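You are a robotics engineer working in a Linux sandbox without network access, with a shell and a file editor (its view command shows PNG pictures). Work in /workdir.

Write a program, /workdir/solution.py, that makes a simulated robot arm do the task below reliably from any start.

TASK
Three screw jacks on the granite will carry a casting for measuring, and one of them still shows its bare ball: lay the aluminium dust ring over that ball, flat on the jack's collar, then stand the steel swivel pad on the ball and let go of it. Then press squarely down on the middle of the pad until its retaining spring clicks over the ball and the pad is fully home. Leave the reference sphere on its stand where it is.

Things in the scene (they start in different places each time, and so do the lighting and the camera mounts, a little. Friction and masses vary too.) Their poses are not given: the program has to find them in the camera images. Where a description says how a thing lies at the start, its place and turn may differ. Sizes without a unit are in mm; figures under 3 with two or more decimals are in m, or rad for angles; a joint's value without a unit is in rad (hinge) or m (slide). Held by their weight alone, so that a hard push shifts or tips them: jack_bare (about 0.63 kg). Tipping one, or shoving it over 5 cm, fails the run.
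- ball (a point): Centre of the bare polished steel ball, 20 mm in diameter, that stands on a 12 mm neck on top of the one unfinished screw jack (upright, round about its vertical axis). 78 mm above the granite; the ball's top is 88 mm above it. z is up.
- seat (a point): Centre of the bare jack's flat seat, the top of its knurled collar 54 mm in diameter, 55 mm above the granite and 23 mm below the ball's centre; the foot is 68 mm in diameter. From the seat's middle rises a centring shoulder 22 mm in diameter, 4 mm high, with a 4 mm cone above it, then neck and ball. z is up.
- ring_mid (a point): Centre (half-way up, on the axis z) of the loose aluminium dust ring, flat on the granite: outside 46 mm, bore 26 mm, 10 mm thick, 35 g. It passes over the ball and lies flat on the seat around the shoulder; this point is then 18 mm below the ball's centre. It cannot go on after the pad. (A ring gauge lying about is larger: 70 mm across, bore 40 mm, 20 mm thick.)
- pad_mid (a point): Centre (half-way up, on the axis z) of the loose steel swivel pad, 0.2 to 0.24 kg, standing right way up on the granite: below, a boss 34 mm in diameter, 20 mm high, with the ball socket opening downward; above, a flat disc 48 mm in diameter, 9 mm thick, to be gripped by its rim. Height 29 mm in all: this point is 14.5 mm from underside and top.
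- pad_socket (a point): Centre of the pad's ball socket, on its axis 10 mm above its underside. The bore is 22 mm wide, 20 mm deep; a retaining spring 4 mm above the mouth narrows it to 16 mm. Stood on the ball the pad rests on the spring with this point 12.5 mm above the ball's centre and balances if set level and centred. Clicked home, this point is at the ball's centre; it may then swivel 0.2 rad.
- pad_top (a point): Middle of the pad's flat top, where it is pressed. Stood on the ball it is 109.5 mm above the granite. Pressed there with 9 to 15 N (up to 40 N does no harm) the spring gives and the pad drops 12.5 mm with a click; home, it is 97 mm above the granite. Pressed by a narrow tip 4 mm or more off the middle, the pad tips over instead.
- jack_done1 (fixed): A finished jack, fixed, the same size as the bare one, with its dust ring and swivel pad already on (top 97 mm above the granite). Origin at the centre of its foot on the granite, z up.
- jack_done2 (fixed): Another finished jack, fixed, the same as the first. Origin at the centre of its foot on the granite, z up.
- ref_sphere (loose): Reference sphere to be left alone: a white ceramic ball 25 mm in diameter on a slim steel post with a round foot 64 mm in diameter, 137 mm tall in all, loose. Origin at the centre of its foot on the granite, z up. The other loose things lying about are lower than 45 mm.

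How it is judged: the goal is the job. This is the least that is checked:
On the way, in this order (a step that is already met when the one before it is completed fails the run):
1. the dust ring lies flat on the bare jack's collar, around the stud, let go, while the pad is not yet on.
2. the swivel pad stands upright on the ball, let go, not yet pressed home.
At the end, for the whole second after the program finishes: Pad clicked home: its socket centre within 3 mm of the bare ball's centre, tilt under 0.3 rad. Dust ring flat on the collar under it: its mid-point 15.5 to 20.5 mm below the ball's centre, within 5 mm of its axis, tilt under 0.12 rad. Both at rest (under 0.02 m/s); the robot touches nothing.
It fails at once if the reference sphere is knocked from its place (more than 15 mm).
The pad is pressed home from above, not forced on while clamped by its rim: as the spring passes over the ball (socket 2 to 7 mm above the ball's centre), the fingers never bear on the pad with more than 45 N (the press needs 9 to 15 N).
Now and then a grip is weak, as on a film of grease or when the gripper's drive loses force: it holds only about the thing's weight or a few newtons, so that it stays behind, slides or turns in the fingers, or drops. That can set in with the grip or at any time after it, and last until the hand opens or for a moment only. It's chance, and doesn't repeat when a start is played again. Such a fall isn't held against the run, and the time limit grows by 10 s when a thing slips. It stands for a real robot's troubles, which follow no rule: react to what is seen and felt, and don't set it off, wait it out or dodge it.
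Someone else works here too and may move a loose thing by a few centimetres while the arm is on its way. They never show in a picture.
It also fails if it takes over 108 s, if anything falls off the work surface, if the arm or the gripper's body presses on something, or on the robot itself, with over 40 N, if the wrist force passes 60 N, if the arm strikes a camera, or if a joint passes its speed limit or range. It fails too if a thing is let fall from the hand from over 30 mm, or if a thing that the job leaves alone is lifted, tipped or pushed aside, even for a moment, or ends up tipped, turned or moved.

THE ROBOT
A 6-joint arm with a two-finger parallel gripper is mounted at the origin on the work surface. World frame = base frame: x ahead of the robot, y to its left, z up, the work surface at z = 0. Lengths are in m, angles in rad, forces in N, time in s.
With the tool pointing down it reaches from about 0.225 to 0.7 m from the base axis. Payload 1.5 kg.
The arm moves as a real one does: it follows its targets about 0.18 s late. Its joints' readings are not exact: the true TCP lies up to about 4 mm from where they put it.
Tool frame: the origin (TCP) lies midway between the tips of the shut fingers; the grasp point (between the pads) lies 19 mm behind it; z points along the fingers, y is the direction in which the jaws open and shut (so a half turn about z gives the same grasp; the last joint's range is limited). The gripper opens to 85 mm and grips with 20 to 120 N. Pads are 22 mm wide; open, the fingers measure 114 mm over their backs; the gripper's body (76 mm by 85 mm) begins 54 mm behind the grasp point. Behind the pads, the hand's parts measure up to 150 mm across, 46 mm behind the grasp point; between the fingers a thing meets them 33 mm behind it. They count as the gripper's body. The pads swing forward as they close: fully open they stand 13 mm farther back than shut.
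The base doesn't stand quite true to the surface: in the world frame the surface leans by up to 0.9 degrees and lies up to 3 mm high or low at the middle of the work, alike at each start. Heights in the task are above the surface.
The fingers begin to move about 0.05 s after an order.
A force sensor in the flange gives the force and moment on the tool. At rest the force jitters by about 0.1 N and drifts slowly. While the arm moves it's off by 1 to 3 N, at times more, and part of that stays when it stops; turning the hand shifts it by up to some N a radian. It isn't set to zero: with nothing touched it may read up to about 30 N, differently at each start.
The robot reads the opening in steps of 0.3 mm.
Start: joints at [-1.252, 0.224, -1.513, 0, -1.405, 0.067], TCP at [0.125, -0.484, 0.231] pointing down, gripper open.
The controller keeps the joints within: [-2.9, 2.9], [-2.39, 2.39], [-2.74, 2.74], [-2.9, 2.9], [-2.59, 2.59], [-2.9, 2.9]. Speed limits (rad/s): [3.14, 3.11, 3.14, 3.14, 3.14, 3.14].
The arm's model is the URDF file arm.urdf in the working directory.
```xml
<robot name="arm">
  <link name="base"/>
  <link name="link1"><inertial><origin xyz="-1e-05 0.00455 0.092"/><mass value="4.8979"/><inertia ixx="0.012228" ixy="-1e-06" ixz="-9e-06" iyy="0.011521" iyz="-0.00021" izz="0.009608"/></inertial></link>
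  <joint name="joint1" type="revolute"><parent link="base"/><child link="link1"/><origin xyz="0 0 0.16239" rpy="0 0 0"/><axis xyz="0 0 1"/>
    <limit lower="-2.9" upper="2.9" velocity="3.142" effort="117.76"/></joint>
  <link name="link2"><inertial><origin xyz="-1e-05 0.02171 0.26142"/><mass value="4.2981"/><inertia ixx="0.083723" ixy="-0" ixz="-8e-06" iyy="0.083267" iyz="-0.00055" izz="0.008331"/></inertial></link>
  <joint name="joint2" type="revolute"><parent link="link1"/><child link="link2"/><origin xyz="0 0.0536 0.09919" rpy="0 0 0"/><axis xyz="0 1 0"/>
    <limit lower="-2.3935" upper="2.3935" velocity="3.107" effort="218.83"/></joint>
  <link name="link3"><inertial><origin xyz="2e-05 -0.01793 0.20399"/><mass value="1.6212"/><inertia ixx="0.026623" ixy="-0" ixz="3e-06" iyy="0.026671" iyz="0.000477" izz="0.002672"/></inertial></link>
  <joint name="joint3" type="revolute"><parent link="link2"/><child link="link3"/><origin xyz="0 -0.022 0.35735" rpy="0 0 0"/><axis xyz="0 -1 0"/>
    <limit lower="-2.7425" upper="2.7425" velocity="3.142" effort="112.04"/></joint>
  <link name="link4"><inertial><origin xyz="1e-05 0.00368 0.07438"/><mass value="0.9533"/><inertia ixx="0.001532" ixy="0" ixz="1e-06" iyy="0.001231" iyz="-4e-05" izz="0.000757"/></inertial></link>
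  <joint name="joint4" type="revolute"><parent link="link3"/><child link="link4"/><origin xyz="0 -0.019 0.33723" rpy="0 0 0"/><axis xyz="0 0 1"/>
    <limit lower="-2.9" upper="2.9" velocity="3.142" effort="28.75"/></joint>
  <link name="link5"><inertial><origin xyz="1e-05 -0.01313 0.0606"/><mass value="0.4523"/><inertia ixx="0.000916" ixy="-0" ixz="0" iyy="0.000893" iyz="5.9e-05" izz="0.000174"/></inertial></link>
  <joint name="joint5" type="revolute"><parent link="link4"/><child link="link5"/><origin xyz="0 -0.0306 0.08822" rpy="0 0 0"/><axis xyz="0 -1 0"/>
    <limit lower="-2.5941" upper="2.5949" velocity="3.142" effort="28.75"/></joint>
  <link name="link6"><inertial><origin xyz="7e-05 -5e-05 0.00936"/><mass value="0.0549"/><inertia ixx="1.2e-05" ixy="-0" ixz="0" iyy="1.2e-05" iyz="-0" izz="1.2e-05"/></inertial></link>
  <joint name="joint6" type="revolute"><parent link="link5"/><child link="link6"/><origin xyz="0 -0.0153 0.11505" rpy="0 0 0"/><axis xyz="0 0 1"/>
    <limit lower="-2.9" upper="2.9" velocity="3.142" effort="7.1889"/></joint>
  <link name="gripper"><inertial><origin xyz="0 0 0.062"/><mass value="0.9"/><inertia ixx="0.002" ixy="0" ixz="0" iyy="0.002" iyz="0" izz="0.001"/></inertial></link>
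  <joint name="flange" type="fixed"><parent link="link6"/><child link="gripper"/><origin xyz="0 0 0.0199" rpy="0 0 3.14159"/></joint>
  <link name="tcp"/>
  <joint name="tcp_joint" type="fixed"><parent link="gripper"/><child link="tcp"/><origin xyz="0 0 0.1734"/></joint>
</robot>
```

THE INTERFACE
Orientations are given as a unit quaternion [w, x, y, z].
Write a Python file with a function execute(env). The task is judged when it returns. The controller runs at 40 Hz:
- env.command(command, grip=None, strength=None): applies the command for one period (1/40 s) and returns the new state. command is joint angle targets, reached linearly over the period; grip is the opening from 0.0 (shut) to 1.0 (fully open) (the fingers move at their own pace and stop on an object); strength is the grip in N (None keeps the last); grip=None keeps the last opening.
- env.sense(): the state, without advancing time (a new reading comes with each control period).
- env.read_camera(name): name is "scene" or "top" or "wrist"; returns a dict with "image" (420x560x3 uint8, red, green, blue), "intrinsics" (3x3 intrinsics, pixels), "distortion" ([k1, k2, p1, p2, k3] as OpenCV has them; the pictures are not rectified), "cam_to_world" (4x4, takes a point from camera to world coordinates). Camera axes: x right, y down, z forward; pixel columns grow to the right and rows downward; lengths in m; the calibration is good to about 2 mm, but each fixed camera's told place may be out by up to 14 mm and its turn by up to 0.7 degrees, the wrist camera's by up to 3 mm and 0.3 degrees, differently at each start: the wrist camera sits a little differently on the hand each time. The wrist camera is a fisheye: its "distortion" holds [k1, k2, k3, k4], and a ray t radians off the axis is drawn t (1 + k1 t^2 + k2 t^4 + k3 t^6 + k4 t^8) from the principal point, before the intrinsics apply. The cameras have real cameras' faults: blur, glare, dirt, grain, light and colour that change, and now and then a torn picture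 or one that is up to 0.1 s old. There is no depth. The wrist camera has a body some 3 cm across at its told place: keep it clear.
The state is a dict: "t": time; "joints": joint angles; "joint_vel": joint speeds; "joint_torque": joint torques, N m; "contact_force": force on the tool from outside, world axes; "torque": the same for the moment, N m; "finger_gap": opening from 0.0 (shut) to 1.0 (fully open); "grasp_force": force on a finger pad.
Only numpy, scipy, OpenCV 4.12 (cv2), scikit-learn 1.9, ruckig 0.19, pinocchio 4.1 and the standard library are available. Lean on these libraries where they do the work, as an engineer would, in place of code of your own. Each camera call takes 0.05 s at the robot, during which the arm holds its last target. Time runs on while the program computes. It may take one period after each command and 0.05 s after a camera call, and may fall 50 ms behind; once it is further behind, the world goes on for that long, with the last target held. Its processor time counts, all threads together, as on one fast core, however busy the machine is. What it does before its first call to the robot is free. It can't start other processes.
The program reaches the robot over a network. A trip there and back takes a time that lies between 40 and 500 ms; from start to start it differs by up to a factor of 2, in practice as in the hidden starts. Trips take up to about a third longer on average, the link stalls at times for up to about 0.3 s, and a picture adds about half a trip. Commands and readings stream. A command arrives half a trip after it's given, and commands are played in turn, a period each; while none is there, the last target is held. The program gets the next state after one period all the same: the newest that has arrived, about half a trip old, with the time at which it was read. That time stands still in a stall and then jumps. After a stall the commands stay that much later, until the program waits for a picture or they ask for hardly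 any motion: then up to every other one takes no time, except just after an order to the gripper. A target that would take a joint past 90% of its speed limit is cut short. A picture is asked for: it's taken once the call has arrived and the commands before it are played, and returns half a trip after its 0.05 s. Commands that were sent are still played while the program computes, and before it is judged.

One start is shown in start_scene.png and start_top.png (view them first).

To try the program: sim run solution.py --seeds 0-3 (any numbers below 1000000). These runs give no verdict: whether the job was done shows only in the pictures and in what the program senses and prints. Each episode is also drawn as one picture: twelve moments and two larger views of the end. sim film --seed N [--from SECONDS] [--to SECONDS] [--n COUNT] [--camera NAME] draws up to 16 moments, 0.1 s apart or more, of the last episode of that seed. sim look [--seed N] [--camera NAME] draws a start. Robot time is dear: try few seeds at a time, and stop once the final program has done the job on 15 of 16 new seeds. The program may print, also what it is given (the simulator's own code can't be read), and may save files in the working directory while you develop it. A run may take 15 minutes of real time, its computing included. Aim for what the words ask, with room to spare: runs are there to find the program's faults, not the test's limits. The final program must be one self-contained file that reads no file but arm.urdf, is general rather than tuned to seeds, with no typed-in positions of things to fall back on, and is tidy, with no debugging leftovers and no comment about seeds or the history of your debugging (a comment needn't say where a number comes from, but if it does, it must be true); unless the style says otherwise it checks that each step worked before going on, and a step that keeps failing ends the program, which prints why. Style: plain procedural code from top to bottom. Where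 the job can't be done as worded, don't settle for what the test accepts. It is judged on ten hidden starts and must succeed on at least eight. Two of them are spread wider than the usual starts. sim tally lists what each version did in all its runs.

View /workdir/start_scene.png

View /workdir/start_top.png

```bash
cd /workdir; ls -la; sim --help; cat arm.urdf | head -60; nproc; which python python3; python3 -c "import matplotlib"
```

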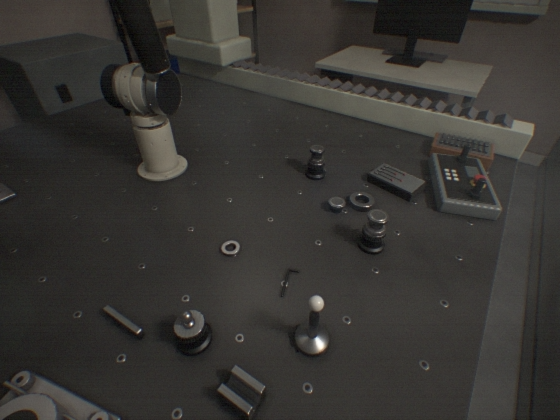

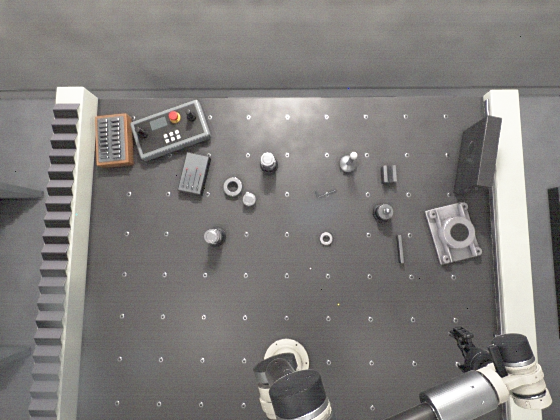

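```text
total 700
drwxr-xr-x  3 agent agent   4096 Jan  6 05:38 .
drwxr-xr-x 23 root  root    4096 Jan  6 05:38 ..
-rw-r--r--  1 agent agent   3036 Jan  1  1970 arm.urdf
drwxr-xr-x  2 agent agent   4096 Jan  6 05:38 pics
-rw-r--r--  1 agent agent 304311 Jan  1  1970 start_scene.png
-rw-r--r--  1 agent agent 391248 Jan  1  1970 start_top.png
usage: sim [-h] {run,look,film,tally} ...

positional arguments:
  {run,look,film,tally}

options:
  -h, --help            show this help message and exit
<robot name="arm">
  <link name="base"/>
  <link name="link1"><inertial><origin xyz="-1e-05 0.00455 0.092"/><mass value="4.8979"/><inertia ixx="0.012228" ixy="-1e-06" ixz="-9e-06" iyy="0.011521" iyz="-0.00021" izz="0.009608"/></inertial></link>
  <joint name="joint1" type="revolute"><parent link="base"/><child link="link1"/><origin xyz="0 0 0.16239" rpy="0 0 0"/><axis xyz="0 0 1"/>
    <limit lower="-2.9" upper="2.9" velocity="3.142" effort="117.76"/></joint>
  <link name="link2"><inertial><origin xyz="-1e-05 0.02171 0.26142"/><mass value="4.2981"/><inertia ixx="0.083723" ixy="-0" ixz="-8e-06" iyy="0.083267" iyz="-0.00055" izz="0.008331"/></inertial></link>
  <joint name="joint2" type="revolute"><parent link="link1"/><child link="link2"/><origin xyz="0 0.0536 0.09919" rpy="0 0 0"/><axis xyz="0 1 0"/>
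    <limit lower="-2.3935" upper="2.3935" velocity="3.107" effort="218.83"/></joint>
  <link name="link3"><inertial><origin xyz="2e-05 -0.01793 0.20399"/><mass value="1.6212"/><inertia ixx="0.026623" ixy="-0" ixz="3e-06" iyy="0.026671" iyz="0.000477" izz="0.002672"/></inertial></link>
  <joint name="joint3" type="revolute"><parent link="link2"/><child link="link3"/><origin xyz="0 -0.022 0.35735" rpy="0 0 0"/><axis xyz="0 -1 0"/>
    <limit lower="-2.7425" upper="2.7425" velocity="3.142" effort="112.04"/></joint>
  <link name="link4"><inertial><origin xyz="1e-05 0.00368 0.07438"/><mass value="0.9533"/><inertia ixx="0.001532" ixy="0" ixz="1e-06" iyy="0.001231" iyz="-4e-05" izz="0.000757"/></inertial></link>
  <joint name="joint4" type="revolute"><parent link="link3"/><child link="link4"/><origin xyz="0 -0.019 0.33723" rpy="0 0 0"/><axis xyz="0 0 1"/>
    <limit lower="-2.9" upper="2.9" velocity="3.142" effort="28.75"/></joint>
  <link name="link5"><inertial><origin xyz="1e-05 -0.01313 0.0606"/><mass value="0.4523"/><inertia ixx="0.000916" ixy="-0" ixz="0" iyy="0.000893" iyz="5.9e-05" izz="0.000174"/></inertial></link>
  <joint name="joint5" type="revolute"><parent link="link4"/><child link="link5"/><origin xyz="0 -0.0306 0.08822" rpy="0 0 0"/><axis xyz="0 -1 0"/>
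    <limit lower="-2.5941" upper="2.5949" velocity="3.142" effort="28.75"/></joint>
  <link name="link6"><inertial><origin xyz="7e-05 -5e-05 0.00936"/><mass value="0.0549"/><inertia ixx="1.2e-05" ixy="-0" ixz="0" iyy="1.2e-05" iyz="-0" izz="1.2e-05"/></inertial></link>
  <joint name="joint6" type="revolute"><parent link="link5"/><child link="link6"/><origin xyz="0 -0.0153 0.11505" rpy="0 0 0"/><axis xyz="0 0 1"/>
    <limit lower="-2.9" upper="2.9" velocity="3.142" effort="7.1889"/></joint>
  <link name="gripper"><inertial><origin xyz="0 0 0.062"/><mass value="0.9"/><inertia ixx="0.002" ixy="0" ixz="0" iyy="0.002" iyz="0" izz="0.001"/></inertial></link>
  <joint name="flange" type="fixed"><parent link="link6"/><child link="gripper"/><origin xyz="0 0 0.0199" rpy="0 0 3.14159"/></joint>
  <link name="tcp"/>
  <joint name="tcp_joint" type="fixed"><parent link="gripper"/><child link="tcp"/><origin xyz="0 0 0.1734"/></joint>
</robot>4
/bin/python
/bin/python3
Traceback (most recent call last):
  File "<string>", line 1, in <module>
    import matplotlib
ModuleNotFoundError: No module named 'matplotlib'
```

```bash
cd /workdir; for c in run look film tally; do sim $c --help; done; ls pics; sim look --seed 0 --camera wrist; sim look --seed 1; ls pics
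```

```text
usage: sim run [-h] [--seeds SEEDS] [--film] program

positional arguments:
  program

options:
  -h, --help     show this help message and exit
  --seeds SEEDS
  --film
usage: sim look [-h] [--seed SEED] [--camera CAMERA]

options:
  -h, --help       show this help message and exit
  --seed SEED
  --camera CAMERA
usage: sim film [-h] [--seed SEED] [--from START] [--to STOP] [--n N]
                [--camera CAMERA]

options:
  -h, --help       show this help message and exit
  --seed SEED
  --from START
  --to STOP
  --n N
  --camera CAMERA
usage: sim tally [-h] [program]

positional arguments:
  program

options:
  -h, --help  show this help message and exit
picture: /workdir/pics/look_1.png
picture: /workdir/pics/look_2.png
look_1.png
look_2.png
```

View /workdir/pics/look_1.png

View /workdir/pics/look_2.png

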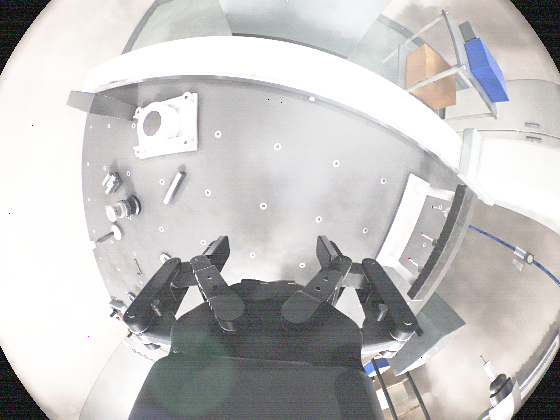

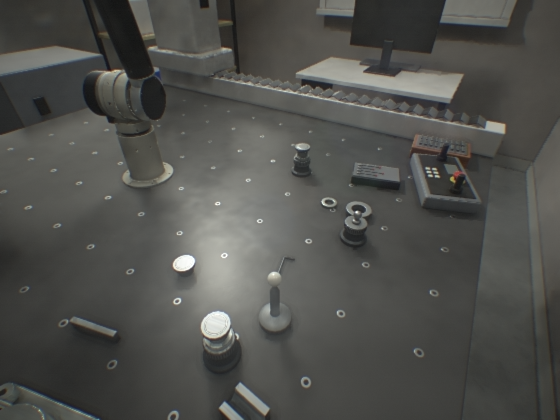

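```bash
cd /workdir; for s in 0 1 2 3 4 5 6 7 8 9 10 11; do sim look --seed $s --camera top; done; python -c "
import cv2,numpy as np
ims=[cv2.imread(f'pics/look_{i}.png') for i in range(3,15)]
print(ims[0].shape)
cv2.imwrite('m.png',np.vstack([np.hstack(ims[i:i+3]) for i in range(0,12,3)]))"
```

View /workdir/m.png

```text
picture: /workdir/pics/look_3.png
picture: /workdir/pics/look_4.png
picture: /workdir/pics/look_5.png
picture: /workdir/pics/look_6.png
picture: /workdir/pics/look_7.png
picture: /workdir/pics/look_8.png
picture: /workdir/pics/look_9.png
picture: /workdir/pics/look_10.png
picture: /workdir/pics/look_11.png
picture: /workdir/pics/look_12.png
picture: /workdir/pics/look_13.png
picture: /workdir/pics/look_14.png
(420, 560, 3)
```

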